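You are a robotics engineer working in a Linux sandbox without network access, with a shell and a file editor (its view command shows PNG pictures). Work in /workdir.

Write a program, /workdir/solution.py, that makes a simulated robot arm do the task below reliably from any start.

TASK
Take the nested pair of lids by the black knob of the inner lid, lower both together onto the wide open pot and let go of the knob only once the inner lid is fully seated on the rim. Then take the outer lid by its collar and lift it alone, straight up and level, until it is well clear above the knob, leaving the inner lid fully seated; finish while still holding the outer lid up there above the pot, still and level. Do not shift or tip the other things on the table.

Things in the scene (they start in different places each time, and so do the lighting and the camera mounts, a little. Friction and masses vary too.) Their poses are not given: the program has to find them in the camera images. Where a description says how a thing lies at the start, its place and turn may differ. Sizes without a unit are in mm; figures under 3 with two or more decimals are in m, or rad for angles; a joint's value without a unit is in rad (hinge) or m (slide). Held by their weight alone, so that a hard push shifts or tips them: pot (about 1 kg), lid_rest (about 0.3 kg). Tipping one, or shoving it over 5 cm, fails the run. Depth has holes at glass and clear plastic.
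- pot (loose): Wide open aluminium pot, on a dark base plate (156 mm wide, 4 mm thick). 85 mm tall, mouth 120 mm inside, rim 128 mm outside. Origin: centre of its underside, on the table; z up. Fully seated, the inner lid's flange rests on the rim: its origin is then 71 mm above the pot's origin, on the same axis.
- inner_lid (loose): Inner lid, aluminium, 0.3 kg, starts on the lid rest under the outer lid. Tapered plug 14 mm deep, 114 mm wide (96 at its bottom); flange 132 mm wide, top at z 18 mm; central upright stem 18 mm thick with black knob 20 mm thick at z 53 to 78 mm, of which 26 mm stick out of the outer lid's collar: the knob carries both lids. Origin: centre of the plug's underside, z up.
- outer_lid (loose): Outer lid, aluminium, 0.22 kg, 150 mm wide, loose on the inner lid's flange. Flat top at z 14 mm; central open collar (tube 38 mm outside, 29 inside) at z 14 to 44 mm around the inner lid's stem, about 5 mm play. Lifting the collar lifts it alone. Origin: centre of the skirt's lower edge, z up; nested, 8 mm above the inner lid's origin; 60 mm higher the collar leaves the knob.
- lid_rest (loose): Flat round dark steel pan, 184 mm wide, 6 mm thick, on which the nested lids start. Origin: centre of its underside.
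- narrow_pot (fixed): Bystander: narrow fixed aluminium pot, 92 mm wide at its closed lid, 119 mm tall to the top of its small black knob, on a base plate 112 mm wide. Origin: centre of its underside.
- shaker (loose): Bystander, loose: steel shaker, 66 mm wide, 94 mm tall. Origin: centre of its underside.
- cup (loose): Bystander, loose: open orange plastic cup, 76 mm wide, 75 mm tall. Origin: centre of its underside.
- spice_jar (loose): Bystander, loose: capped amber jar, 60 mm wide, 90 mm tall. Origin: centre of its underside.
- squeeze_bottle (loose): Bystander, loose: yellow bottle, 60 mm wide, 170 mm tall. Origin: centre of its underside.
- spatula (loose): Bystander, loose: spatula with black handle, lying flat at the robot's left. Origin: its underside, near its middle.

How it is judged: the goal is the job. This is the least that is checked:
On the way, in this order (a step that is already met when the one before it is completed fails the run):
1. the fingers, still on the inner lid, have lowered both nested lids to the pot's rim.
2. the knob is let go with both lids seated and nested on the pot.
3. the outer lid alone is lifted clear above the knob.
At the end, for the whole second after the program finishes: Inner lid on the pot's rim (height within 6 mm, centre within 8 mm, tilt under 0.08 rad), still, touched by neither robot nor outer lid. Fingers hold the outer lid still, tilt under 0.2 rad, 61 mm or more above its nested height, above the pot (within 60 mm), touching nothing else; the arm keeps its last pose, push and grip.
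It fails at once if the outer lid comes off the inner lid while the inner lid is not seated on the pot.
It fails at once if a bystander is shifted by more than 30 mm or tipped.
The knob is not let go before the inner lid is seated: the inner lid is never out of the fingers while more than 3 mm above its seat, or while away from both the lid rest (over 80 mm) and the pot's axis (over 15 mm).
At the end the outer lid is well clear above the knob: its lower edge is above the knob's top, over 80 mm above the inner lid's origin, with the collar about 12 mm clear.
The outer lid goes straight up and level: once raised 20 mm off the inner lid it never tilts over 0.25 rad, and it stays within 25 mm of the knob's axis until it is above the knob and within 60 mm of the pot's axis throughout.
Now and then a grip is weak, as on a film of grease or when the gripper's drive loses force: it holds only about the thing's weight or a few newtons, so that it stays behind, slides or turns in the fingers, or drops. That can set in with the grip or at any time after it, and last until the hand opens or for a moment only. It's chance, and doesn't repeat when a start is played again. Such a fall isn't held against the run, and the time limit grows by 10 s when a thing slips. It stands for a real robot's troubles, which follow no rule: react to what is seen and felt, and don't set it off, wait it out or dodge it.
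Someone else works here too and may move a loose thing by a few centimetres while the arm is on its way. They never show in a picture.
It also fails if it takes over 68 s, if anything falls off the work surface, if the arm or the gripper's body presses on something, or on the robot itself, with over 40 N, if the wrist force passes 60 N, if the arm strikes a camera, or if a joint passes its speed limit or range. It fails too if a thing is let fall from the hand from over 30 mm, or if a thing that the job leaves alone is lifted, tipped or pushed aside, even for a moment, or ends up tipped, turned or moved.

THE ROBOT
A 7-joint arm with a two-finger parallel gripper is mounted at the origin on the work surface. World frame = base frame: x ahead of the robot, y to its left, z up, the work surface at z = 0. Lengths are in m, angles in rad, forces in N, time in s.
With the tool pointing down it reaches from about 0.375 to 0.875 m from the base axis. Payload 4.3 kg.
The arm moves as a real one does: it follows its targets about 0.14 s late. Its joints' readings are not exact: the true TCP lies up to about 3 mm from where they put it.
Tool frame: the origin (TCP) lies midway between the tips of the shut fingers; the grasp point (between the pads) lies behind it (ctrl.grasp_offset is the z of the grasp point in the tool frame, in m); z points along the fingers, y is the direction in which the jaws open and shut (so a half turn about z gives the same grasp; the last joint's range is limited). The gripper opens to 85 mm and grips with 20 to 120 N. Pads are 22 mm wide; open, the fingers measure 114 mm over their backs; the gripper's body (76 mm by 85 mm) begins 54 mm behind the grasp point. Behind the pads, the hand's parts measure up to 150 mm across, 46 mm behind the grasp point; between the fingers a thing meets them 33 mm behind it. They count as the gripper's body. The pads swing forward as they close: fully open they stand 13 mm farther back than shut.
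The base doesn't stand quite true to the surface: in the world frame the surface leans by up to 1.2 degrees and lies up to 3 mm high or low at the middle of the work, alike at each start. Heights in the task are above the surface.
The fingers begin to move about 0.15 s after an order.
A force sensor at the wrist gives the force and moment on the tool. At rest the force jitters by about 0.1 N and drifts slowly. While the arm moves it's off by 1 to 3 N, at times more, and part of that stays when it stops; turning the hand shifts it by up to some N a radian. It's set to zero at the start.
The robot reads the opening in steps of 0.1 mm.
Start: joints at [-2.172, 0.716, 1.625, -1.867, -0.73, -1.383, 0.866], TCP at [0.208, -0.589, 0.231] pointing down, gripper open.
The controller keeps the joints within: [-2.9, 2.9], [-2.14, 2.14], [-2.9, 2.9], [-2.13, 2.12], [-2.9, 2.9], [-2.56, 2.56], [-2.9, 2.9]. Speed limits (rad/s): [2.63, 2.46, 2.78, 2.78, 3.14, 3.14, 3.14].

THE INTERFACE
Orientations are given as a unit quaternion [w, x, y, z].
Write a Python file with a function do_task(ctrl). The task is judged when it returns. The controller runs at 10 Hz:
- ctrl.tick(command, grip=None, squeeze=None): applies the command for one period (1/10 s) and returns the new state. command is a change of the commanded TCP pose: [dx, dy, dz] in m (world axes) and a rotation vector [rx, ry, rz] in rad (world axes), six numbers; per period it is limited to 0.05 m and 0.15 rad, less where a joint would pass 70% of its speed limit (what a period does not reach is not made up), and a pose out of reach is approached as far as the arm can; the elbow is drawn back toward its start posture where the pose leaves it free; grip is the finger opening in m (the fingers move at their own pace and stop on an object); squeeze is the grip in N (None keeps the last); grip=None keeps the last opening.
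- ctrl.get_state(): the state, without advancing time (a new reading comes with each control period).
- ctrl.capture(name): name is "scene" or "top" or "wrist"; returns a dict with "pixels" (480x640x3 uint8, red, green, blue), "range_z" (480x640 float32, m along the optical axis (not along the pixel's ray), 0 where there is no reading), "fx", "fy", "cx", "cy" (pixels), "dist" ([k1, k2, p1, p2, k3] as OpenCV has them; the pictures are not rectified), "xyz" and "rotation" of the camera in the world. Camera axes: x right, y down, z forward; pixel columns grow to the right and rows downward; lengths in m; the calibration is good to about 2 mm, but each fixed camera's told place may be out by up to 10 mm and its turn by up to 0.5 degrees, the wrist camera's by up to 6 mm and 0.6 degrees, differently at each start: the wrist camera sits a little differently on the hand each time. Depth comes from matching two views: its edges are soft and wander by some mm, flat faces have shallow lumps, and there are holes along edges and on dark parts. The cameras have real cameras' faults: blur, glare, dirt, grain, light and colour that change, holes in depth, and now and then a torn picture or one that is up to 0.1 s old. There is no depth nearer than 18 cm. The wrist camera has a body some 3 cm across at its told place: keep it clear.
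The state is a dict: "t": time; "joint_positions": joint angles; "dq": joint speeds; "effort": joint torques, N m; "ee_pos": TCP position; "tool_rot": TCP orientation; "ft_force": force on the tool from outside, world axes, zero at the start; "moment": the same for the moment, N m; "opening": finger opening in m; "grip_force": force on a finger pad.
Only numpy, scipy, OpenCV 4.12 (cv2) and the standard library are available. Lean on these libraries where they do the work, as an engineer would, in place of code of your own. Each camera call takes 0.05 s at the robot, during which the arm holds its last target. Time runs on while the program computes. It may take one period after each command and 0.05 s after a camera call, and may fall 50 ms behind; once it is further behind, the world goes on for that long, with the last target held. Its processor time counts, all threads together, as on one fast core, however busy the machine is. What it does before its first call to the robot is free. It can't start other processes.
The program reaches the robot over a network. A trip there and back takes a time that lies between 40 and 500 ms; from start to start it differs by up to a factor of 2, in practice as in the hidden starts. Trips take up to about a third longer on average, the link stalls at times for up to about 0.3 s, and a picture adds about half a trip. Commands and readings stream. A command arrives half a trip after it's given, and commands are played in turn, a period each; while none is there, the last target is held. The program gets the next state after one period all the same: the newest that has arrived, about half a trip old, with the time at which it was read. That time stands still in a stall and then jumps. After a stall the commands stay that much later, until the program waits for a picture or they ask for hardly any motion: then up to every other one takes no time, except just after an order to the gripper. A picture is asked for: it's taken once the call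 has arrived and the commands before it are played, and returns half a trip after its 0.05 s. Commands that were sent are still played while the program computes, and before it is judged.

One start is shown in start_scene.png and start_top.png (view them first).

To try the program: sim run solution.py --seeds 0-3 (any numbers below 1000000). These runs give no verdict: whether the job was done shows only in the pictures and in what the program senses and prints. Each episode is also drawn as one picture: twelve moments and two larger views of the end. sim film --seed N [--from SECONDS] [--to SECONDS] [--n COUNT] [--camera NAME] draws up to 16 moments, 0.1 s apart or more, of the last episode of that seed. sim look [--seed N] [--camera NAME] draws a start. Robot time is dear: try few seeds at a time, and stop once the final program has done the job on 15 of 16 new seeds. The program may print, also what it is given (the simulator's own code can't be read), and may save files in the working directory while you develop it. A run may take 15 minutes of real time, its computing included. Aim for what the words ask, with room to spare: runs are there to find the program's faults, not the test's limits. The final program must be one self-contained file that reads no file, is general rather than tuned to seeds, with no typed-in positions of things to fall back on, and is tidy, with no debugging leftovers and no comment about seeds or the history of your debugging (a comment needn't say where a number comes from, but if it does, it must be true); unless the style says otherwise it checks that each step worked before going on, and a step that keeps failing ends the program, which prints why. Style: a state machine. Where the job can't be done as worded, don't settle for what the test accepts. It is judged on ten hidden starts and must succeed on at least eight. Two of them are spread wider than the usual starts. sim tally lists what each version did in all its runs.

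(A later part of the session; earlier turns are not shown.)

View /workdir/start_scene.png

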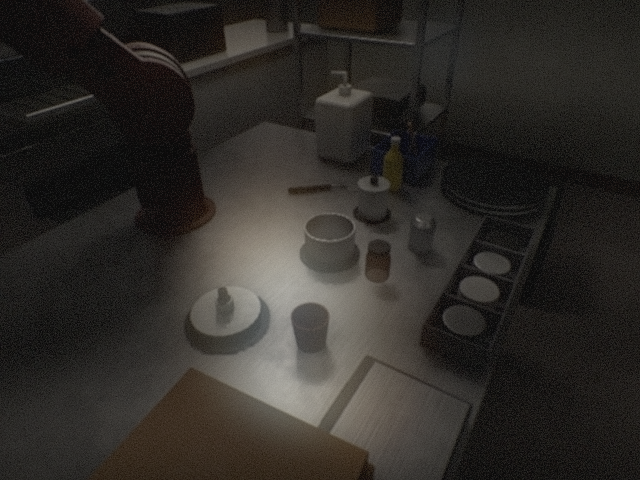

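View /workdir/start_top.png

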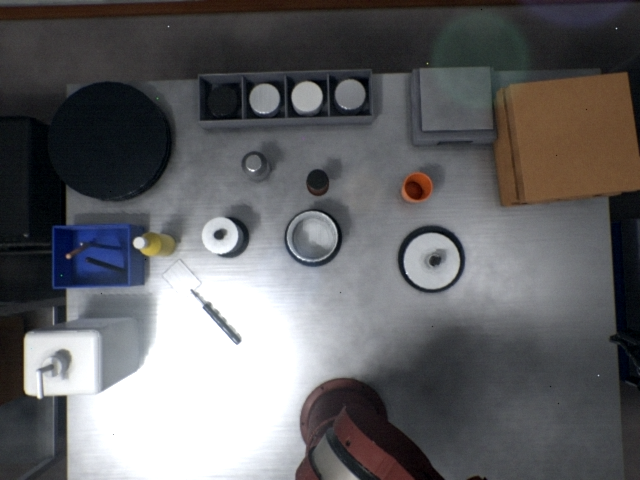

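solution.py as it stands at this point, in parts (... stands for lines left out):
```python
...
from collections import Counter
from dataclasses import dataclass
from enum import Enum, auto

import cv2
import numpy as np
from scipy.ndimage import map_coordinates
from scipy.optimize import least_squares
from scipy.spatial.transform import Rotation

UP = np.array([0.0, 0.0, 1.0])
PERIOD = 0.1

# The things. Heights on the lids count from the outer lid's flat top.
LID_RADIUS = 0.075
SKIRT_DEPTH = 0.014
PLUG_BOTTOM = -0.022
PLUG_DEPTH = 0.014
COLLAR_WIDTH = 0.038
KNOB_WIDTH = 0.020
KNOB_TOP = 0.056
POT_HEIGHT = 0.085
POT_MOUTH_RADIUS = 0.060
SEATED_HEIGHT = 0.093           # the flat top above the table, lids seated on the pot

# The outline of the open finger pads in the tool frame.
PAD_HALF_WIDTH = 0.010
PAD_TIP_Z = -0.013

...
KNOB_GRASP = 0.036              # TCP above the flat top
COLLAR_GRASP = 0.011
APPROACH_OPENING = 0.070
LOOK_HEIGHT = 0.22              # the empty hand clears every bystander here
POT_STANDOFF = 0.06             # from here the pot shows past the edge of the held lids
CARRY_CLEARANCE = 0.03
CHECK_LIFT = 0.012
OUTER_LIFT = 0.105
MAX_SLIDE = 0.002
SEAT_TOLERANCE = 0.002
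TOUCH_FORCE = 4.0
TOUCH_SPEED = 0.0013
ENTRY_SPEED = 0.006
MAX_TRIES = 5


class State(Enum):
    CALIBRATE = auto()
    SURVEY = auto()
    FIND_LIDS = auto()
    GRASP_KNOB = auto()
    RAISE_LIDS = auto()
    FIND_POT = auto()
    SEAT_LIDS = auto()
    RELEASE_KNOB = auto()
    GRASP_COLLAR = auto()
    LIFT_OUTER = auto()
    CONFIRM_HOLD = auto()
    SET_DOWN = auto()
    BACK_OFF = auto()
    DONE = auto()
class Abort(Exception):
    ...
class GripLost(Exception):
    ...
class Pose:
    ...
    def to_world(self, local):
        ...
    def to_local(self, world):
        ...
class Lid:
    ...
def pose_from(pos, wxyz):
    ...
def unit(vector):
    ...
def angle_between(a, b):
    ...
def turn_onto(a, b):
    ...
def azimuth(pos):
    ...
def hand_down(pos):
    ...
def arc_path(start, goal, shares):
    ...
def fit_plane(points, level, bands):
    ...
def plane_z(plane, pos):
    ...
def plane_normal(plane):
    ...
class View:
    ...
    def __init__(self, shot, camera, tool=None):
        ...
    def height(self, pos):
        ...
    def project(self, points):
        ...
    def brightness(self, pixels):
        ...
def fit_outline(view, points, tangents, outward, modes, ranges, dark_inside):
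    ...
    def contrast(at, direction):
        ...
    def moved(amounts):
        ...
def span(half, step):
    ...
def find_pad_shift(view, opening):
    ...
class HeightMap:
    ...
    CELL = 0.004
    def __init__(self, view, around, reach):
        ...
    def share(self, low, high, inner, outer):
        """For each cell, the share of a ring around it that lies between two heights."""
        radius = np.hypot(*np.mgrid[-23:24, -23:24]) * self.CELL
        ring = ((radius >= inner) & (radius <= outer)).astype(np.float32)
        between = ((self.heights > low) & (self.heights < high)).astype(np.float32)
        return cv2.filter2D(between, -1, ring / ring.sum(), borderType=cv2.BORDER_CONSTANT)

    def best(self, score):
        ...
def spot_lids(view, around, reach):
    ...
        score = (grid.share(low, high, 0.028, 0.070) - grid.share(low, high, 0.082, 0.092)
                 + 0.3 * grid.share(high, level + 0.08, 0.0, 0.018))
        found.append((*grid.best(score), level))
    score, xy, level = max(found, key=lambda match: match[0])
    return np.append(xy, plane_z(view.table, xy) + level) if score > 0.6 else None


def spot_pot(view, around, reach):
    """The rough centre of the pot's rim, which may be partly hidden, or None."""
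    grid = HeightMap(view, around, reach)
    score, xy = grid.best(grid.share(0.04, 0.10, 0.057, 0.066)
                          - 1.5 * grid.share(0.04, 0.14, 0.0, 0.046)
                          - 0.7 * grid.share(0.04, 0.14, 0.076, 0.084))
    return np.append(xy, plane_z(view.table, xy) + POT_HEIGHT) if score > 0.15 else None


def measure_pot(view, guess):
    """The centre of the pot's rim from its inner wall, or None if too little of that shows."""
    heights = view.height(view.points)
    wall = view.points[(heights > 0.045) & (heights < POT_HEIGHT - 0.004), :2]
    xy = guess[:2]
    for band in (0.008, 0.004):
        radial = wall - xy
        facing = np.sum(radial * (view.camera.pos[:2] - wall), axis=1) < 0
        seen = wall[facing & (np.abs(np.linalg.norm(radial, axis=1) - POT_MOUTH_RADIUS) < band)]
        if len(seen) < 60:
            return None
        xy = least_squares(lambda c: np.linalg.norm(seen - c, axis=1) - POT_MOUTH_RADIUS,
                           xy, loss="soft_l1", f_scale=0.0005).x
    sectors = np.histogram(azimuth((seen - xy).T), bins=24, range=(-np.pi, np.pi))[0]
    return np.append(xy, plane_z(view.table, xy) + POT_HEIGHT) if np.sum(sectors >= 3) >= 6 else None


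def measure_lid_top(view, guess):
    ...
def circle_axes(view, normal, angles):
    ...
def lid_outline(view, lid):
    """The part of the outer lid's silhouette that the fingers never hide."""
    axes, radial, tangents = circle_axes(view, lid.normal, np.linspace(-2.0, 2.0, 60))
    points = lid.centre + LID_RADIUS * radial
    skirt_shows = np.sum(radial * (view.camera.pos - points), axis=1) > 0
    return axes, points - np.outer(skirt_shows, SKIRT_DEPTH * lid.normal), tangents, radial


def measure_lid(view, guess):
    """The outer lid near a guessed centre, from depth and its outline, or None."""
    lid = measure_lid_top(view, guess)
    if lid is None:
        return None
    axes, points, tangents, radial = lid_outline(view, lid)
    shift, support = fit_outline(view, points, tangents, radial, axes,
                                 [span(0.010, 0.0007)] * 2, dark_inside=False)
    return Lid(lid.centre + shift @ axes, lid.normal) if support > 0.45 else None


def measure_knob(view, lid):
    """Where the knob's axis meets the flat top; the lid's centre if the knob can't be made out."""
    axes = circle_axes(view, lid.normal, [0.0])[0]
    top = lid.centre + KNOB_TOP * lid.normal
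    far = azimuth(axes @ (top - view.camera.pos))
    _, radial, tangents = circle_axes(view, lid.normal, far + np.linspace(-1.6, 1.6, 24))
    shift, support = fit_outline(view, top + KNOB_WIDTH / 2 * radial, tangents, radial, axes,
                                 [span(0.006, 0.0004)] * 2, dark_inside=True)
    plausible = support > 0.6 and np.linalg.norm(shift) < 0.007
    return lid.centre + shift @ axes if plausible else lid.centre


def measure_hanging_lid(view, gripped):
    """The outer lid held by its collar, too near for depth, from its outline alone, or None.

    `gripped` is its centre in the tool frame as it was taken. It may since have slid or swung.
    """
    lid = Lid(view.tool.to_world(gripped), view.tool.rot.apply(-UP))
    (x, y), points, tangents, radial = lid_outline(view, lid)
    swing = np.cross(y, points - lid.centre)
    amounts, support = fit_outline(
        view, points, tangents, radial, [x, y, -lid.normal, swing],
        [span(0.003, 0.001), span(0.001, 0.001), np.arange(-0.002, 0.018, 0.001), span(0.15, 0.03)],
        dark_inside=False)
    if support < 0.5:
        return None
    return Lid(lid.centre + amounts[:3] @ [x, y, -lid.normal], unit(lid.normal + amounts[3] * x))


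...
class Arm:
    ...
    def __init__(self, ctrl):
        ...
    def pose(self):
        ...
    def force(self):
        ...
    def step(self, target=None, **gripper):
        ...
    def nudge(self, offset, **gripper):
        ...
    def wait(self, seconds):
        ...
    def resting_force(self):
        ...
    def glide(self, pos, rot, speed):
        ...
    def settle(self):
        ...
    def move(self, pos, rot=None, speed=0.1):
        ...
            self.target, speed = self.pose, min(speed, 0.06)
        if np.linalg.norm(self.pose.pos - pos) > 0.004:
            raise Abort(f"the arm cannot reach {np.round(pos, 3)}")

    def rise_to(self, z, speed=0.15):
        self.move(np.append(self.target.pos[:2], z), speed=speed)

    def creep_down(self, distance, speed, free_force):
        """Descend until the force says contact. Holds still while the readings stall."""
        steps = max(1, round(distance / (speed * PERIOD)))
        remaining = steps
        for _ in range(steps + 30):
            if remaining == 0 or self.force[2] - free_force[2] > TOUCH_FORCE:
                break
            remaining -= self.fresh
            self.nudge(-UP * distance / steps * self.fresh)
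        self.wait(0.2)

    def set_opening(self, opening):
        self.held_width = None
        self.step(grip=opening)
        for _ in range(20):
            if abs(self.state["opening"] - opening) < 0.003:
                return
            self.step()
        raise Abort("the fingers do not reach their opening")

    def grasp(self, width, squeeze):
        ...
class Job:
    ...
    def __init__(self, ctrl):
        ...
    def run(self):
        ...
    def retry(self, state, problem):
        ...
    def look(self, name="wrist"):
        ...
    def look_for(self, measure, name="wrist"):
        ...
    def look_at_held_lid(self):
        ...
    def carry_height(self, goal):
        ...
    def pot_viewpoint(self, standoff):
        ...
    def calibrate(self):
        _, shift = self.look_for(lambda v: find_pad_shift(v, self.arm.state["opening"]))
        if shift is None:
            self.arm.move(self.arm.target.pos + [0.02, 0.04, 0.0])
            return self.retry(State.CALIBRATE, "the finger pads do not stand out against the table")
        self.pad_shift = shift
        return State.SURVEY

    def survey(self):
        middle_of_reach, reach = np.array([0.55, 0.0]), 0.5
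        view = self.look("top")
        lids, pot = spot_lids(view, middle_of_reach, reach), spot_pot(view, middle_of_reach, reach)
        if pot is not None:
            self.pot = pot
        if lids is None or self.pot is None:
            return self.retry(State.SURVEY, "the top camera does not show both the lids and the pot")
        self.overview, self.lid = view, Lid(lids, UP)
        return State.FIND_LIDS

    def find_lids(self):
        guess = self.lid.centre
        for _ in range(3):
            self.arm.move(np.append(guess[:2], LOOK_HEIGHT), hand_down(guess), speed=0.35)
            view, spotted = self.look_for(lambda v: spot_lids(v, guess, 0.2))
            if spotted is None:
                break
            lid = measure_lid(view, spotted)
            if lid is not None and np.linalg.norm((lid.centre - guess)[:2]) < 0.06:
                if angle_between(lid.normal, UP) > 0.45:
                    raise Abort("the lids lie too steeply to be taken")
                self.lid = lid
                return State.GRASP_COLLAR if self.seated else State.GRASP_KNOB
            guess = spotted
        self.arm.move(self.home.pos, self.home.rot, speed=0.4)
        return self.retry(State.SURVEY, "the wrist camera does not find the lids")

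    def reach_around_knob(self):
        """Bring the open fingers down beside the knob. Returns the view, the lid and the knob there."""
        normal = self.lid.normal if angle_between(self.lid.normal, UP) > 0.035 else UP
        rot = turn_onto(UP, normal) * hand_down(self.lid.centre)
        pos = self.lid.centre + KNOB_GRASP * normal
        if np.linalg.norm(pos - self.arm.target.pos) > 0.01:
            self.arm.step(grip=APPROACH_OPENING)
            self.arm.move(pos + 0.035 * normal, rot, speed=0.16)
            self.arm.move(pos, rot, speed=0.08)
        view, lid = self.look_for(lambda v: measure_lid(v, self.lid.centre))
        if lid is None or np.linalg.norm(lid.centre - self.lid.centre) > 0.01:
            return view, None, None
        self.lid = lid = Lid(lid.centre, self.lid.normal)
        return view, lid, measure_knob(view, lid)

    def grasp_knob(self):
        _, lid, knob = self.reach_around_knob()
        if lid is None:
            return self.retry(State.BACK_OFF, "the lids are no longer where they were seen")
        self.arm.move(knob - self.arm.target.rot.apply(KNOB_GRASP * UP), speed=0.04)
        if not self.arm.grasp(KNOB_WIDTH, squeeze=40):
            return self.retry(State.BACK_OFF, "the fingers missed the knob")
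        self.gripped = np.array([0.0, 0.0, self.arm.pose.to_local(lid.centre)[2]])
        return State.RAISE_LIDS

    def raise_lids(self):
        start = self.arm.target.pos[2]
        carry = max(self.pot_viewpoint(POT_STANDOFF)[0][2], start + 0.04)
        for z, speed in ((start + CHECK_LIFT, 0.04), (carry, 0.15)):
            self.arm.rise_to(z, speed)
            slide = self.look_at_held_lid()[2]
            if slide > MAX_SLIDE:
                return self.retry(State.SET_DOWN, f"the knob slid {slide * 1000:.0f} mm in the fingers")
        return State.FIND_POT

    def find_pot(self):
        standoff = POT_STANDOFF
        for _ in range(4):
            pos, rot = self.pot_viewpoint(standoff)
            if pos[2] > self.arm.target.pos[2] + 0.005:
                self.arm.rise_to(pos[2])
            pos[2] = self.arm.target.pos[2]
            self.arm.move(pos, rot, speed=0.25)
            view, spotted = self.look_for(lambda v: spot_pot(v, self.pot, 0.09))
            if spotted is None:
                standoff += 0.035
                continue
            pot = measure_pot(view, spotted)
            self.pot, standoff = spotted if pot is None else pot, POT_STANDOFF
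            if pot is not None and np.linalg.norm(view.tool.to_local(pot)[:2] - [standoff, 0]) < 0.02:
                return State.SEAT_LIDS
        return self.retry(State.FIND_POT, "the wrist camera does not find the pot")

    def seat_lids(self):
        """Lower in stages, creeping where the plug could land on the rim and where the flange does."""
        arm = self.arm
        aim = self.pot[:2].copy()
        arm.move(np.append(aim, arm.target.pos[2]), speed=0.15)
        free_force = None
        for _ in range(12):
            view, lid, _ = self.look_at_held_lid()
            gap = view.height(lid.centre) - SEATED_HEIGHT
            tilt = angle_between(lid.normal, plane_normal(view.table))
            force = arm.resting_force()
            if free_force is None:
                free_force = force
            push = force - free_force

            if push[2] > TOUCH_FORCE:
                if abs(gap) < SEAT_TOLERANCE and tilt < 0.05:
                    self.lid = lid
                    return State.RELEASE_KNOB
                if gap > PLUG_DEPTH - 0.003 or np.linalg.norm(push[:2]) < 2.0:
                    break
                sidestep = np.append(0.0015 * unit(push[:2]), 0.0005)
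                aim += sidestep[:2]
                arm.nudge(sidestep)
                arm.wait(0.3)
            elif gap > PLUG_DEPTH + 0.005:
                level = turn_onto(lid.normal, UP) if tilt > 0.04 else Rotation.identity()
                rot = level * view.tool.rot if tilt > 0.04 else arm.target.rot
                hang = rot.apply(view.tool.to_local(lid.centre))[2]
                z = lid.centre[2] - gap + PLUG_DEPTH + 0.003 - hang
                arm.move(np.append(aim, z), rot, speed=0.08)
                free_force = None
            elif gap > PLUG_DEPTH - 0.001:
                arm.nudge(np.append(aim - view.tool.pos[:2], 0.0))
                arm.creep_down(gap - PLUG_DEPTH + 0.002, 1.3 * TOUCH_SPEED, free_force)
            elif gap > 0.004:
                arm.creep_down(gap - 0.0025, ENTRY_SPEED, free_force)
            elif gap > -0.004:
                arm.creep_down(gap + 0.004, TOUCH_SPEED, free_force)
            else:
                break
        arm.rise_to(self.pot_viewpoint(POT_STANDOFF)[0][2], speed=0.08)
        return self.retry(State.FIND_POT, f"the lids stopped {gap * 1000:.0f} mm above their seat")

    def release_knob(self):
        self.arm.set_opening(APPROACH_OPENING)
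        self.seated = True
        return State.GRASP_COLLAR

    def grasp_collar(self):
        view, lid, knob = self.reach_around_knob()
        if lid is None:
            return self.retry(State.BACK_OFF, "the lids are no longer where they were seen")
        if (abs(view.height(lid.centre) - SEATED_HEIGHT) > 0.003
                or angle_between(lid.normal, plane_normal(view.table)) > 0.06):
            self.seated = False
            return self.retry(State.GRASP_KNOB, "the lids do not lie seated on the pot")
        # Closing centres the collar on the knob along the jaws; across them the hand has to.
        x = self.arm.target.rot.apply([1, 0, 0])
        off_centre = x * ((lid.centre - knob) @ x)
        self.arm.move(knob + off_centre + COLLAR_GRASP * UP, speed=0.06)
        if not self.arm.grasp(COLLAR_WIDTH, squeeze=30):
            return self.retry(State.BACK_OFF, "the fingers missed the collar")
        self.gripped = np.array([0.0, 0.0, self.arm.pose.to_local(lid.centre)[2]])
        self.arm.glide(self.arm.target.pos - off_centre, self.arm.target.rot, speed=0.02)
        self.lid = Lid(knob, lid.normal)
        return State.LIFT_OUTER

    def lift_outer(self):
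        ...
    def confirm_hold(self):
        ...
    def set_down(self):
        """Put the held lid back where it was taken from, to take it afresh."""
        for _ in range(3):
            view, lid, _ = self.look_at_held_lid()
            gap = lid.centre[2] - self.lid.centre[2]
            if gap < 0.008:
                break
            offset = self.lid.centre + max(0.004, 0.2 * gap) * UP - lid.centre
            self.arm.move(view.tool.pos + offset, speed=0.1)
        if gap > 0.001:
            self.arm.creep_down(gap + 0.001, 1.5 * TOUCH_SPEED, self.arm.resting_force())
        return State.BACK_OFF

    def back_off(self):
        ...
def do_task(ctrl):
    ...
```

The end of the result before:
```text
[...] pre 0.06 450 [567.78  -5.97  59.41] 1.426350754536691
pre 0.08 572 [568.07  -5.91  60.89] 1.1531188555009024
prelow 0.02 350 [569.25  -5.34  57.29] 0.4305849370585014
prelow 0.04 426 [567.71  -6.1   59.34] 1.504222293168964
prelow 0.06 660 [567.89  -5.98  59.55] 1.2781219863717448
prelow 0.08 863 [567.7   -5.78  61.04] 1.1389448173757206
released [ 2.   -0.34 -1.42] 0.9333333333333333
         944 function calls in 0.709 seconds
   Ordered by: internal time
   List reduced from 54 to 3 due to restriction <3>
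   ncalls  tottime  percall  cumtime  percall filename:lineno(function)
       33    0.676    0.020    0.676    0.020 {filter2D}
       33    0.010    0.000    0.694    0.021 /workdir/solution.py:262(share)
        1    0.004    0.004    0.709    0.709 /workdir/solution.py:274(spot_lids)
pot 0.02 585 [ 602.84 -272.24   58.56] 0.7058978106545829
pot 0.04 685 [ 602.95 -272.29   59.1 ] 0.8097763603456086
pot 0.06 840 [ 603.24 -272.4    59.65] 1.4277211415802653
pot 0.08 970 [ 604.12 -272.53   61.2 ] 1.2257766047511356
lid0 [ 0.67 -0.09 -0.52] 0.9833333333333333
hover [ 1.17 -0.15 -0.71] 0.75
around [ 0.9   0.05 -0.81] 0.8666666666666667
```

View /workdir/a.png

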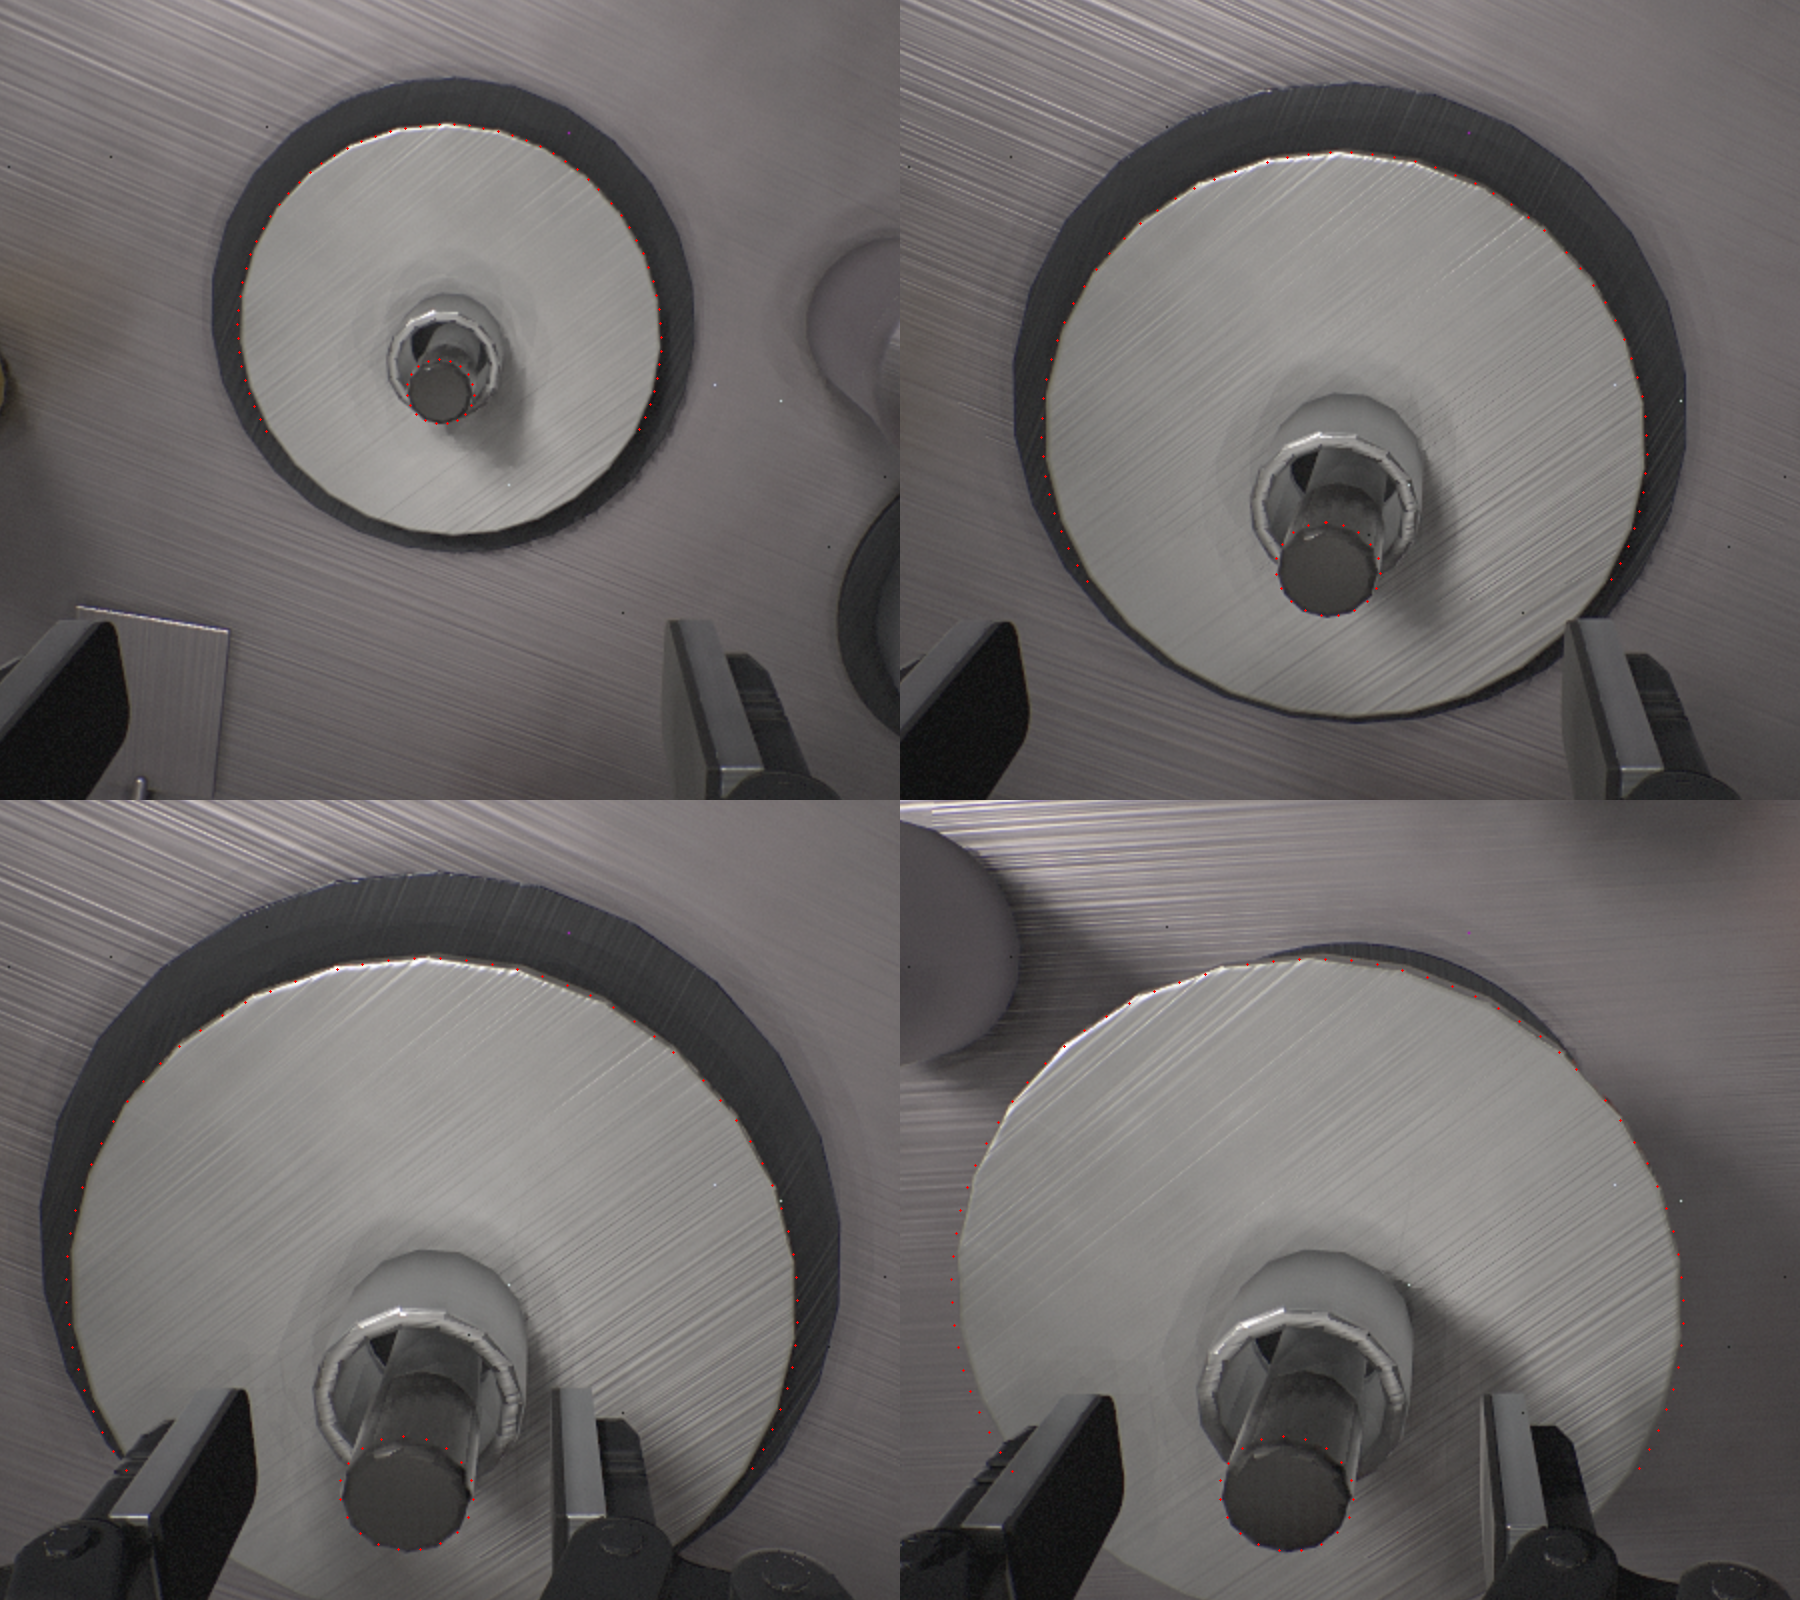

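```bash
cd /workdir; python3 - <<'E'
s=open('solution.py').read()
def rep(a,b):
    global s
    assert s.count(a)==1,a
    s=s.replace(a,b)
rep("from scipy.spatial","from scipy.signal import fftconvolve\nfrom scipy.spatial")
rep("return cv2.filter2D(between, -1, ring / ring.sum(), borderType=cv2.BORDER_CONSTANT)",'return fftconvolve(between, ring / ring.sum(), mode="same")')
rep("SKIRT_DEPTH = 0.014\n","FLAT_TOP_RADIUS = 0.074         # inside the bevelled edge\n")
rep("KNOB_TOP = 0.056\n","KNOB_TOP = 0.056\nKNOB_TOP_RADIUS = 0.0095\n")
rep("top + KNOB_WIDTH / 2 * radial","top + KNOB_TOP_RADIUS * radial")
rep('''    """The part of the outer lid's silhouette that the fingers never hide."""''','''    """The part of the flat top's edge that the fingers leave in view."""''')
rep('''    points = lid.centre + LID_RADIUS * radial
    skirt_shows = np.sum(radial * (view.camera.pos - points), axis=1) > 0
    return axes, points - np.outer(skirt_shows, SKIRT_DEPTH * lid.normal), tangents, radial
''','''    return axes, lid.centre + FLAT_TOP_RADIUS * radial, tangents, radial
''')
rep("(heights > 0.045)","(heights > 0.055)")
open('solution.py','w').write(s)
E
OMP_NUM_THREADS=1 OPENBLAS_NUM_THREADS=1 python3 off.py | grep -v inhand | cut -c1-220
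cat > rec.py <<'E'


import pickle, time, os
_task = do_task
class Rec:
    def __init__(s, c): s.c=c; s.pics=[]; s.log=[]; s.grasp_offset=c.grasp_offset
    def get_state(s): return s.c.get_state()
    def tick(s, cmd, **k):
        st=s.c.tick(cmd, **k); s.log.append((np.array(cmd),k,st)); return st
    def capture(s, n):
        c=s.c.capture(n); s.pics.append((n,c,s.c.get_state())); return c
_fo=fit_outline
def fit_outline(view,points,*a,**k):
    r=_fo(view,points,*a,**k); NOTES.append(('fit%d'%len(points),np.round(r[0]*1e3,1).tolist(),round(float(r[1]),2))); return r
_lh=Job.look_at_held_lid
def lh(s):
    v,l,sl=_lh(s); NOTES.append(('held t%.1f'%s.arm.state['t'],'h %.1f slide %.1f tilt %.3f'%(v.height(l.centre)*1e3,sl*1e3,angle_between(l.normal,plane_normal(v.table))),'F',np.round(s.arm.force,1).tolist(),'d',np.round((v.tool.pos-s.pot)[:2]*1e3,1).tolist())); return v,l,sl
Job.look_at_held_lid=lh
NOTES=[]
def do_task(ctrl):
    NOTES.clear(); r=Rec(ctrl); name='run_%d_%d'%(int(time.time()*1000),os.getpid())
    print(name)
    try: _task(r)
    finally:
        open(name+'.txt','w').write('\n'.join(map(str,NOTES))+'\n')
        pickle.dump((r.pics,r.log),open(name+'.pkl','wb'))
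E
cat solution.py rec.py > dev.py; sim run dev.py --seeds 1-2; tail -n 40 run_*.txt
```

```text
top 173ms [-4.94  0.04  6.2 ] (array([584.  , 254.  ,  29.32]), array([584.  , -38.  ,  88.31]))
start 86ms [-2.7   5.74  4.14] [ 0.83  0.35 -3.99]
pot 24ms [-4.56  6.43 -0.1 ] (array([568.  ,  -6.  ,  82.27]), array([568.43,  -6.09,  82.27]))
[582.  264.   35.7]
lid0 66ms [-5.52  6.27  0.25] (array([583.27, 261.4 ,  26.74]), array([  0.62,  -0.75, 100.  ]), np.float64(28.065409653454807), array([-1.42, -1.85, -0.  ]), array([580.71, 251.41, 209.63]))
hover 40ms [-5.2   6.29  0.03] (array([583.57, 261.14,  26.67]), array([  0.53,  -0.68, 100.  ]), np.float64(28.02548579081296), array([-0.87, -1.66, -0.01]), array([582.05, 260.24, 103.58]))
around 38ms [-5.14  6.63 -0.11] (array([583.64, 261.01,  26.66]), array([  0.63,  -0.68, 100.  ]), np.float64(28.03982711612314), array([-0.62, -1.59, -0.01]), array([581.07, 261.38,  62.03]))
grip 14ms [-4.85  6.66 -0.28] 
test 13ms [-5.17  6.43 -0.03] 
held 12ms [-5.31  6.46  0.06] 
pre 20ms [-4.37  7.49 -0.09] (array([572.  ,  -6.  ,  82.36]), array([566.99,  -5.96,  82.38]))
prelow 21ms [-3.64  7.7  -0.24] (array([568.  ,  -6.  ,  82.64]), array([567.27,  -6.  ,  82.64]))
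over 13ms [-3.62  7.51 -0.23] 
low 13ms [-3.61  7.4  -0.22] 
seated 13ms [-3.63  7.43 -0.22] 
released 35ms [-3.65  7.39 -0.2 ] (array([571.37,  -5.67,  90.7 ]), array([  0.37,  -0.78, 100.  ]), np.float64(93.03204379462588), array([-1.05, -1.14, -0.01]), array([569.31,  -7.11, 126.04]))
collar 9ms [-3.76  7.76 -0.12] 
cgrip 49ms [-3.57  7.6  -0.25] (array([ 1.79, -0.57, 11.84]), array([ -0.02,   0.04, 100.  ]), array([ 1.67, -1.42, 11.26]))
up 53ms [-3.96  7.83  0.  ] (array([ 1.84, -0.61, 12.13]), array([-1.15, -0.16, 99.99]), array([ -0.19,  -0.27, 112.87]))
top 92ms [0.   6.69 2.31] (array([ 460.  , -126.  ,   27.47]), array([ 612.  , -274.  ,   85.48]))
start 43ms [-10.71  -0.41  -2.55] [-4.01  0.9  -0.5 ]
pot 31ms [-4.71 -3.28 -3.07] (array([ 600.  , -270.  ,   79.99]), array([ 603.65, -272.7 ,   79.99]))
[ 450.   -128.     33.27]
lid0 83ms [-3.21 -2.83 -2.65] (array([ 450.13, -127.63,   24.45]), array([  0.43,   0.2 , 100.  ]), np.float64(28.17653578089695), array([ 0.24,  0.55, -0.  ]), array([ 467.77, -134.94,  203.68]))
hover 50ms [-2.08 -2.16 -2.47] (array([ 450.02, -126.85,   25.02]), array([  0.24,   0.23, 100.  ]), np.float64(28.145653852709923), array([ 0.81,  0.47, -0.  ]), array([ 454.35, -133.04,   94.68]))
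around 50ms [-2.21 -1.84 -2.21] (array([ 449.94, -126.63,   25.14]), array([  0.28,   0.14, 100.  ]), np.float64(28.118278439339647), array([ 1.24,  0.41, -0.  ]), array([ 454.01, -132.12,   53.05]))
seed 1: ran (38.38 s, 0.47 s of it while the program computed)
  peaks (forces smoothed over 0.04 s; joint_speed as a share of its limit): {'wrist_N': 25.61, 'joint_speed': 0.59}
  printed:
    run_1799218244225_6432
      0.0 s  CALIBRATE
      0.0 s  SURVEY
      0.0 s  FIND_LIDS
      3.7 s  GRASP_KNOB
      9.2 s  RAISE_LIDS
     12.2 s  FIND_POT
     15.6 s  SEAT_LIDS
     28.5 s  RELEASE_KNOB
     29.1 s  GRASP_COLLAR
     31.9 s  LIFT_OUTER
     35.6 s  CONFIRM_HOLD
    Done: the inner lid is seated and the outer lid is held above it.
seed 2: ran (50.64 s, 0.38 s of it while the program computed)
  peaks (forces smoothed over 0.04 s; joint_speed as a share of its limit): {'wrist_N': 21.64, 'joint_speed': 0.62}; upsets: ['pot was moved 19 mm at 19.1 s']
  printed:
    run_1799218244454_6431
      0.0 s  CALIBRATE
      0.0 s  SURVEY
      0.0 s  FIND_LIDS
      5.1 s  GRASP_KNOB
     10.4 s  RAISE_LIDS
     13.4 s  FIND_POT
     16.1 s  SEAT_LIDS
             the lids stopped 14 mm above their seat
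     26.3 s  FIND_POT
     27.4 s  SEAT_LIDS
     40.2 s  RELEASE_KNOB
     40.8 s  GRASP_COLLAR
     43.7 s  LIFT_OUTER
     47.9 s  CONFIRM_HOLD
    Done: the inner lid is seated and the outer lid is held above it.
seed 1 drawn, picture: /workdir/pics/film_7_1.png
seed 2 drawn, picture: /workdir/pics/film_7_2.png
2 run
==> run_1799218244225_6432.txt <==
('fit30', [-2.3, -3.9, -2.1], 0.93)
('fit60', [0.7, 0.3], 1.0)
('fit60', [0.4, -1.1], 0.95)
('fit24', [1.0, 0.2], 1.0)
('held t10.3', 'h 40.9 slide 0.1 tilt 0.001', 'F', [-0.8, 2.5, -4.7], 'd', [-48.3, -440.6])
('held t12.2', 'h 174.3 slide 0.1 tilt 0.001', 'F', [-0.8, 2.8, -4.7], 'd', [-48.5, -440.6])
('held t17.1', 'h 173.7 slide 0.1 tilt 0.003', 'F', [-1.6, 2.5, -4.9], 'd', [-0.2, 1.0])
('held t19.1', 'h 110.5 slide 0.1 tilt 0.002', 'F', [-1.7, 2.1, -4.8], 'd', [0.3, -0.1])
('held t23.1', 'h 104.8 slide 0.1 tilt 0.003', 'F', [-1.9, 2.4, -4.6], 'd', [0.0, -0.2])
('held t25.3', 'h 95.4 slide 0.1 tilt 0.002', 'F', [-1.5, 2.3, -4.6], 'd', [-0.1, -0.2])
('held t28.1', 'h 93.2 slide 0.0 tilt 0.000', 'F', [-2.6, 4.4, 11.7], 'd', [0.2, 0.1])
('fit60', [-0.5, -0.1], 0.77)
('fit24', [1.1, 0.3], 1.0)
('fit60', [0.6, 0.3, 1.1, 25.4], 0.7)
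('held t33.1', 'h 104.7 slide 1.1 tilt 0.028', 'F', [-1.9, 2.3, -1.7], 'd', [0.0, 0.0])
('fit60', [0.3, 0.4, 1.0, 9.3], 0.85)
('held t35.6', 'h 198.3 slide 1.0 tilt 0.012', 'F', [-1.7, 2.0, -1.8], 'd', [0.2, 0.3])
('fit60', [0.3, 0.4, 1.0, 11.2], 0.82)
('held t36.5', 'h 199.6 slide 1.0 tilt 0.015', 'F', [-1.8, 2.1, -1.6], 'd', [1.3, 0.9])

==> run_1799218244454_6431.txt <==
('fit30', [-4.0, 1.0, -0.6], 1.0)
('fit60', [4.0, -3.3], 1.0)
('fit60', [-0.2, 0.4], 0.9)
('fit24', [0.5, -0.3], 1.0)
('held t11.5', 'h 40.7 slide -0.2 tilt 0.003', 'F', [-0.6, 0.7, -4.3], 'd', [-160.9, 149.1])
('held t13.4', 'h 175.8 slide -0.2 tilt 0.002', 'F', [-0.8, 0.5, -4.5], 'd', [-161.1, 149.2])
('held t17.9', 'h 175.5 slide -0.2 tilt 0.024', 'F', [-0.8, 0.8, -4.6], 'd', [0.6, -0.2])
('held t20.4', 'h 112.1 slide -0.2 tilt 0.006', 'F', [-0.8, 0.6, -4.5], 'd', [0.9, -0.0])
('held t21.5', 'h 110.4 slide -0.2 tilt 0.006', 'F', [-0.7, 0.8, -4.5], 'd', [0.7, -0.0])
('held t24.4', 'h 107.1 slide -0.2 tilt 0.003', 'F', [1.4, -0.2, 5.2], 'd', [0.4, -0.2])
('held t28.8', 'h 151.4 slide -0.2 tilt 0.005', 'F', [-0.7, 0.6, -4.3], 'd', [0.8, 0.1])
('held t30.6', 'h 110.4 slide -0.2 tilt 0.004', 'F', [-0.7, 0.8, -4.5], 'd', [0.8, -0.1])
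('held t34.7', 'h 104.8 slide -0.2 tilt 0.004', 'F', [-0.4, 0.6, -4.3], 'd', [-0.5, -0.7])
('held t36.9', 'h 95.4 slide -0.2 tilt 0.005', 'F', [-0.6, 0.7, -4.3], 'd', [-0.1, 0.1])
('held t39.8', 'h 93.3 slide -0.2 tilt 0.001', 'F', [-3.0, 0.9, 8.2], 'd', [0.1, -0.1])
('fit60', [-0.8, 0.8], 0.63)
('fit24', [0.5, -0.6], 1.0)
('fit60', [-0.6, -0.0, 0.9, 30.4], 0.8)
('held t45.1', 'h 105.1 slide 0.9 tilt 0.032', 'F', [-0.7, 0.5, -2.0], 'd', [0.4, -0.4])
('fit60', [-0.8, 0.1, 1.0, 20.8], 0.92)
('held t47.9', 'h 196.2 slide 1.0 tilt 0.019', 'F', [-0.8, 0.9, -2.1], 'd', [0.5, -0.3])
('fit60', [-0.8, 0.1, 1.0, 19.8], 0.92)
('held t48.8', 'h 196.7 slide 1.0 tilt 0.021', 'F', [-0.7, 0.8, -2.0], 'd', [0.8, -0.5])
```

```bash
cd /workdir; python3 - <<'E'
s=open('solution.py').read()
def rep(a,b):
    global s
    assert s.count(a)==1,a
    s=s.replace(a,b)
def between(a,b,new):
    global s
    i=s.index(a); j=s.index(b,i); s=s[:i]+new+s[j:]
between("def measure_lid(view","def measure_hanging_lid",'''def measure_lid_edge(view, lid):
    """The centre of the flat top from its edge, or None if that can't be made out."""
    axes, points, tangents, radial = lid_outline(view, lid)
    shift, support = fit_outline(view, points, tangents, radial, axes,
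                                 [span(0.010, 0.0007)] * 2, dark_inside=False)
    return lid.centre + shift @ axes if support > 0.5 else None


def measure_knob(view, lid):
    """Where the knob's axis meets the flat top, or None if the knob can't be made out."""
    axes = circle_axes(view, lid.normal, [0.0])[0]
    top = lid.centre + KNOB_TOP * lid.normal
    far = azimuth(axes @ (top - view.camera.pos))
    _, radial, tangents = circle_axes(view, lid.normal, far + np.linspace(-1.6, 1.6, 24))
    shift, support = fit_outline(view, top + KNOB_TOP_RADIUS * radial, tangents, radial, axes,
                                 [span(0.006, 0.0004)] * 2, dark_inside=True)
    return lid.centre + shift @ axes if support > 0.75 and np.linalg.norm(shift) < 0.007 else None


def measure_lids(view, guess):
    """The outer lid and the knob's foot near a guess, or None. Either stands in for the other."""
    lid = measure_lid_top(view, guess)
    if lid is None:
        return None
    centre = measure_lid_edge(view, lid)
    knob = measure_knob(view, lid if centre is None else Lid(centre, lid.normal))
    if centre is None and knob is None:
        return None
    return Lid(knob if centre is None else centre, lid.normal), centre if knob is None else knob


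''')
rep('''def spot_pot(view, around, reach):
    """The rough centre of the pot's rim, which may be partly hidden, or None."""''','''def spot_pot(view, around, reach, least_share):
    """The rough centre of the pot's rim, or None if less than a given share of it shows."""''')
rep("if score > 0.15 else","if score > least_share else")
rep("spot_pot(v, self.pot, 0.09)","spot_pot(v, self.pot, 0.09, 0.15)")
between("    def creep_down","    def set_opening",'''    def creep_down(self, gap, last_gap, free_force):
        """Lower the held lid from one gap to another, or until the force says contact.

        It goes slowest where contact can begin, and holds still while the readings stall.
        """
        for _ in range(150):
            if gap <= last_gap or self.force[2] - free_force[2] > TOUCH_FORCE:
                break
            near_contact = gap < SLOW_ZONE or abs(gap - PLUG_DEPTH) < SLOW_ZONE
            drop = (TOUCH_SPEED if near_contact else ENTRY_SPEED) * PERIOD * self.fresh
            self.nudge(-drop * UP)
            gap -= drop
        self.wait(0.2)

''')
rep("TOUCH_SPEED = 0.0013\n","SLOW_ZONE = 0.002\nTOUCH_SPEED = 0.0015\n")
between("    def survey","    def raise_lids",'''    def survey(self):
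        middle_of_reach, reach = np.array([0.55, 0.0]), 0.5
        lids = pot = None
        for name in ("top", "scene"):
            view = self.look(name)
            if name == "top":
                self.overview = view
            lids = spot_lids(view, middle_of_reach, reach) if lids is None else lids
            pot = spot_pot(view, middle_of_reach, reach, 0.35) if pot is None else pot
            if lids is not None and pot is not None:
                break
        self.pot = self.pot if pot is None else pot
        if lids is None or self.pot is None:
            return self.retry(State.SURVEY, "the fixed cameras do not show both the lids and the pot")
        self.lid = Lid(lids, UP)
        return State.FIND_LIDS

    def find_lids(self):
        guess = self.lid.centre
        for _ in range(3):
            self.arm.move(np.append(guess[:2], LOOK_HEIGHT), hand_down(guess), speed=0.35)
            view, spotted = self.look_for(lambda v: spot_lids(v, guess, 0.2))
            if spotted is None:
                break
            lid = measure_lid_top(view, spotted)
            if lid is not None and np.linalg.norm((spotted - guess)[:2]) < 0.06:
                if angle_between(lid.normal, UP) > 0.45:
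                    raise Abort("the lids lie too steeply to be taken")
                centre = measure_lid_edge(view, lid)
                self.lid = lid if centre is None else Lid(centre, lid.normal)
                return State.GRASP_COLLAR if self.seated else State.GRASP_KNOB
            guess = spotted
        self.arm.move(self.home.pos, self.home.rot, speed=0.4)
        return self.retry(State.SURVEY, "the wrist camera does not find the lids")

    def reach_around_knob(self):
        """Bring the open fingers down beside the knob, and measure the lids from there."""
        normal = self.lid.normal if angle_between(self.lid.normal, UP) > 0.035 else UP
        rot = turn_onto(UP, normal) * hand_down(self.lid.centre)
        pos = self.lid.centre + KNOB_GRASP * normal
        if np.linalg.norm(pos - self.arm.target.pos) > 0.015:
            self.arm.step(grip=APPROACH_OPENING)
            self.arm.move(pos + 0.03 * normal, rot, speed=0.2)
            self.arm.move(pos, rot, speed=0.1)
        return self.look_for(lambda v: measure_lids(v, self.lid.centre))

    def take(self, lid, width, squeeze):
        """Close the fingers and note how the outer lid then sits in the hand."""
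        held = self.arm.grasp(width, squeeze)
        self.gripped = np.array([0.0, 0.0, self.arm.pose.to_local(lid.centre)[2]])
        return held

    def grasp_knob(self):
        _, found = self.reach_around_knob()
        if found is None:
            return self.retry(State.BACK_OFF, "the lids are no longer where they were seen")
        lid, knob = found
        self.lid = Lid(knob, lid.normal)
        self.arm.glide(knob - self.arm.target.rot.apply(KNOB_GRASP * UP), self.arm.target.rot, speed=0.04)
        if not self.take(lid, KNOB_WIDTH, squeeze=40):
            return self.retry(State.BACK_OFF, "the fingers missed the knob")
        return State.RAISE_LIDS

''')
between("    def seat_lids","    def release_knob",'''    def seat_lids(self):
        """Lower in stages, measuring the gap to the seat before each."""
        arm, aim = self.arm, self.pot[:2].copy()
        free_force = None
        for _ in range(12):
            view, lid, _ = self.look_at_held_lid()
            gap = view.height(lid.centre) - SEATED_HEIGHT
            tilt = angle_between(lid.normal, plane_normal(view.table))

            if gap > PLUG_DEPTH + 0.012:
                rot = turn_onto(lid.normal, UP) * view.tool.rot if tilt > 0.04 else arm.target.rot
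                arm.glide(np.append(aim, arm.target.pos[2]), rot, speed=0.15)
                arm.move(np.append(aim, view.tool.pos[2] - gap + PLUG_DEPTH + 0.004), speed=0.1)
                continue

            force = arm.resting_force()
            free_force = force if free_force is None else free_force
            push = force - free_force
            if push[2] > TOUCH_FORCE:
                if abs(gap) < SEAT_TOLERANCE and tilt < 0.05:
                    self.lid = lid
                    return State.RELEASE_KNOB
                if gap > PLUG_DEPTH - 0.003 or np.linalg.norm(push[:2]) < 2.0:
                    break
                # The tapered plug is on the rim, which pushes it toward the middle.
                sidestep = np.append(0.0015 * unit(push[:2]), 0.0005)
                arm.nudge(sidestep)
                arm.wait(0.3)
            elif gap > PLUG_DEPTH:
                arm.nudge(np.append(aim - view.tool.pos[:2], 0.0))
                arm.creep_down(gap, PLUG_DEPTH - SLOW_ZONE, free_force)
            elif gap > -0.003:
                arm.creep_down(gap, -0.004, free_force)
            else:
                break
        arm.rise_to(self.pot_viewpoint(POT_STANDOFF)[0][2])
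        return self.retry(State.FIND_POT, f"the lids stopped {gap * 1000:.0f} mm above their seat")

''')
rep('''        view, lid, knob = self.reach_around_knob()
        if lid is None:
            return self.retry(State.BACK_OFF, "the lids are no longer where they were seen")
''','''        view, found = self.reach_around_knob()
        if found is None:
            return self.retry(State.BACK_OFF, "the lids are no longer where they were seen")
        lid, knob = found
        self.lid = Lid(knob, lid.normal)
''')
rep('''        if not self.arm.grasp(COLLAR_WIDTH, squeeze=30):''','''        if not self.take(lid, COLLAR_WIDTH, squeeze=30):''')
rep('''        self.gripped = np.array([0.0, 0.0, self.arm.pose.to_local(lid.centre)[2]])
        self.arm.glide(self.arm.target.pos - off_centre, self.arm.target.rot, speed=0.02)
        self.lid = Lid(knob, lid.normal)
''','''        self.arm.glide(self.arm.target.pos - off_centre, self.arm.target.rot, speed=0.02)
''')
rep("self.arm.creep_down(gap + 0.001, 1.5 * TOUCH_SPEED, self.arm.resting_force())","self.arm.creep_down(gap, -0.001, self.arm.resting_force())")
open('solution.py','w').write(s)
E
cat > off3.py <<'E'
import pickle,glob,numpy as np,sys
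from solution import *
np.set_printoptions(precision=3,suppress=True)
def top2(g,score):
    a,xy=g.best(score); s=np.where(np.linalg.norm(g.xy-xy,axis=-1)>.09,score,-9); b,xy2=g.best(s); return '%.2f %s | %.2f %s'%(a,xy,b,xy2)
for f in sorted(glob.glob('rec_*')+glob.glob('run_*.pkl')):
    for x in pickle.load(open(f,'rb'))[0]:
        if x[0] in('top','scene'):
            c=x[1]; v=View(c,pose_from(c['xyz'],c['rotation'])); g=HeightMap(v,np.array([.55,0]),.5)
            L=np.max([g.share(l-.011,l+.011,.028,.07)-g.share(l-.011,l+.011,.082,.092)+.3*g.share(l+.011,l+.08,0,.018) for l in np.arange(.026,.14,.011)],0)
            print(f[-12:],x[0],'L',top2(g,L),'  P',top2(g,g.share(.04,.1,.057,.066)-1.5*g.share(.04,.14,0,.046)-.7*g.share(.04,.14,.076,.084)))
E
rm run_*.txt; cat solution.py rec.py > dev.py; sim run dev.py --seeds 4-9; python3 off3.py
```

```text
seed 4: ran (36.83 s, 0.28 s of it while the program computed)
  peaks (forces smoothed over 0.04 s; joint_speed as a share of its limit): {'wrist_N': 23.67, 'joint_speed': 0.21}
  printed:
    run_1799218434617_9587
      0.0 s  CALIBRATE
      0.0 s  SURVEY
      0.0 s  FIND_LIDS
      4.6 s  GRASP_KNOB
     10.0 s  RAISE_LIDS
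     13.1 s  FIND_POT
     16.0 s  SEAT_LIDS
     26.4 s  RELEASE_KNOB
     27.1 s  GRASP_COLLAR
     30.0 s  LIFT_OUTER
     33.8 s  CONFIRM_HOLD
    Done: the inner lid is seated and the outer lid is held above it.
seed 5: ran (35.39 s, 0.42 s of it while the program computed)
  peaks (forces smoothed over 0.04 s; joint_speed as a share of its limit): {'wrist_N': 30.84, 'joint_speed': 0.23}
  printed:
    run_1799218434617_9590
      0.0 s  CALIBRATE
      0.0 s  SURVEY
      0.0 s  FIND_LIDS
      4.9 s  GRASP_KNOB
      9.7 s  RAISE_LIDS
     12.7 s  FIND_POT
     14.9 s  SEAT_LIDS
     25.7 s  RELEASE_KNOB
     26.2 s  GRASP_COLLAR
     28.9 s  LIFT_OUTER
     32.7 s  CONFIRM_HOLD
    Done: the inner lid is seated and the outer lid is held above it.
seed 6: ran (37.54 s, 0.53 s of it while the program computed)
  peaks (forces smoothed over 0.04 s; joint_speed as a share of its limit): {'wrist_N': 24.39, 'joint_speed': 0.61}
  printed:
    run_1799218434616_9589
      0.0 s  CALIBRATE
      0.0 s  SURVEY
      0.0 s  FIND_LIDS
      3.7 s  GRASP_KNOB
      8.8 s  RAISE_LIDS
     11.9 s  FIND_POT
     16.3 s  SEAT_LIDS
     27.4 s  RELEASE_KNOB
     28.0 s  GRASP_COLLAR
     31.0 s  LIFT_OUTER
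     34.9 s  CONFIRM_HOLD
    Done: the inner lid is seated and the outer lid is held above it.
seed 7: ran (39.83 s, 0.4 s of it while the program computed)
  peaks (forces smoothed over 0.04 s; joint_speed as a share of its limit): {'wrist_N': 21.28, 'joint_speed': 0.56}
  printed:
    run_1799218434617_9588
      0.0 s  CALIBRATE
      0.0 s  SURVEY
      0.0 s  FIND_LIDS
      5.7 s  GRASP_KNOB
     11.2 s  RAISE_LIDS
     14.4 s  FIND_POT
     17.7 s  SEAT_LIDS
     28.7 s  RELEASE_KNOB
     29.4 s  GRASP_COLLAR
     32.4 s  LIFT_OUTER
     36.9 s  CONFIRM_HOLD
    Done: the inner lid is seated and the outer lid is held above it.
seed 8: ran (44.01 s, 0.58 s of it while the program computed)
  peaks (forces smoothed over 0.04 s; joint_speed as a share of its limit): {'wrist_N': 23.43, 'joint_speed': 0.25}; upsets: ['pot was moved 16 mm at 17.5 s']
  printed:
    run_1799218491738_12460
      0.0 s  CALIBRATE
      0.0 s  SURVEY
      0.0 s  FIND_LIDS
      4.9 s  GRASP_KNOB
      9.9 s  RAISE_LIDS
     13.0 s  FIND_POT
     15.6 s  SEAT_LIDS
             the lids stopped 14 mm above their seat
     22.6 s  FIND_POT
     23.7 s  SEAT_LIDS
     34.0 s  RELEASE_KNOB
     34.6 s  GRASP_COLLAR
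     37.3 s  LIFT_OUTER
     41.2 s  CONFIRM_HOLD
    Done: the inner lid is seated and the outer lid is held above it.
seed 9: ran (44.25 s, 0.41 s of it while the program computed)
  peaks (forces smoothed over 0.04 s; joint_speed as a share of its limit): {'wrist_N': 30.67, 'joint_speed': 0.23}; upsets: ['pot was moved 22 mm at 17.0 s']
  printed:
    run_1799218492727_12463
      0.0 s  CALIBRATE
      0.0 s  SURVEY
      0.0 s  FIND_LIDS
      4.7 s  GRASP_KNOB
      9.6 s  RAISE_LIDS
     12.8 s  FIND_POT
     14.9 s  SEAT_LIDS
             the lids stopped 14 mm above their seat
     21.7 s  FIND_POT
     24.0 s  SEAT_LIDS
     34.1 s  RELEASE_KNOB
     34.7 s  GRASP_COLLAR
     37.7 s  LIFT_OUTER
     41.5 s  CONFIRM_HOLD
    Done: the inner lid is seated and the outer lid is held above it.
seed 4 drawn, picture: /workdir/pics/film_13_4.png
seed 5 drawn, picture: /workdir/pics/film_13_5.png
seed 6 drawn, picture: /workdir/pics/film_13_6.png
seed 7 drawn, picture: /workdir/pics/film_13_7.png
seed 8 drawn, picture: /workdir/pics/film_13_8.png
seed 9 drawn, picture: /workdir/pics/film_13_9.png
6 run
17358006.pkl top L 1.21 [0.584 0.254] | 0.56 [ 0.784 -0.354]   P 0.77 [ 0.584 -0.038] | 0.16 [0.684 0.026]
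17358006.pkl scene L 0.64 [ 0.548 -0.258] | 0.59 [ 0.808 -0.254]   P 0.58 [ 0.564 -0.006] | 0.22 [ 0.58  -0.122]
17358006.pkl scene L 0.62 [ 0.544 -0.262] | 0.58 [0.876 0.286]   P 0.38 [0.86  0.314] | 0.13 [ 0.58  -0.122]
17358157.pkl top L 1.28 [ 0.46  -0.126] | 0.60 [ 0.804 -0.362]   P 0.85 [ 0.612 -0.274] | 0.25 [0.88  0.266]
225_6432.pkl top L 1.24 [ 0.464 -0.182] | 0.64 [0.864 0.306]   P 0.78 [0.52 0.25] | 0.17 [0.744 0.01 ]
454_6431.pkl top L 1.29 [ 0.46  -0.126] | 0.58 [0.564 0.214]   P 0.78 [ 0.612 -0.274] | 0.24 [0.884 0.27 ]
616_9589.pkl top L 1.24 [ 0.428 -0.35 ] | 0.67 [0.872 0.31 ]   P 0.83 [0.588 0.286] | 0.20 [ 0.752 -0.034]
617_9587.pkl top L 1.24 [0.58  0.062] | 0.63 [0.868 0.278]   P 0.83 [ 0.476 -0.218] | 0.22 [0.744 0.022]
617_9588.pkl top L 1.28 [0.5   0.066] | 0.60 [0.872 0.306]   P 0.85 [ 0.52  -0.206] | 0.14 [0.752 0.134]
617_9590.pkl top L 1.27 [0.596 0.218] | 0.56 [ 0.612 -0.202]   P 0.79 [0.564 0.01 ] | 0.20 [0.44  0.482]
38_12460.pkl top L 1.25 [0.552 0.202] | 0.56 [ 0.8   -0.266]   P 0.74 [ 0.528 -0.082] | 0.16 [0.44  0.474]
27_12463.pkl top L 1.27 [0.68  0.078] | 0.57 [ 0.876 -0.054]   P 0.84 [0.512 0.31 ] | 0.21 [ 0.764 -0.014]
```

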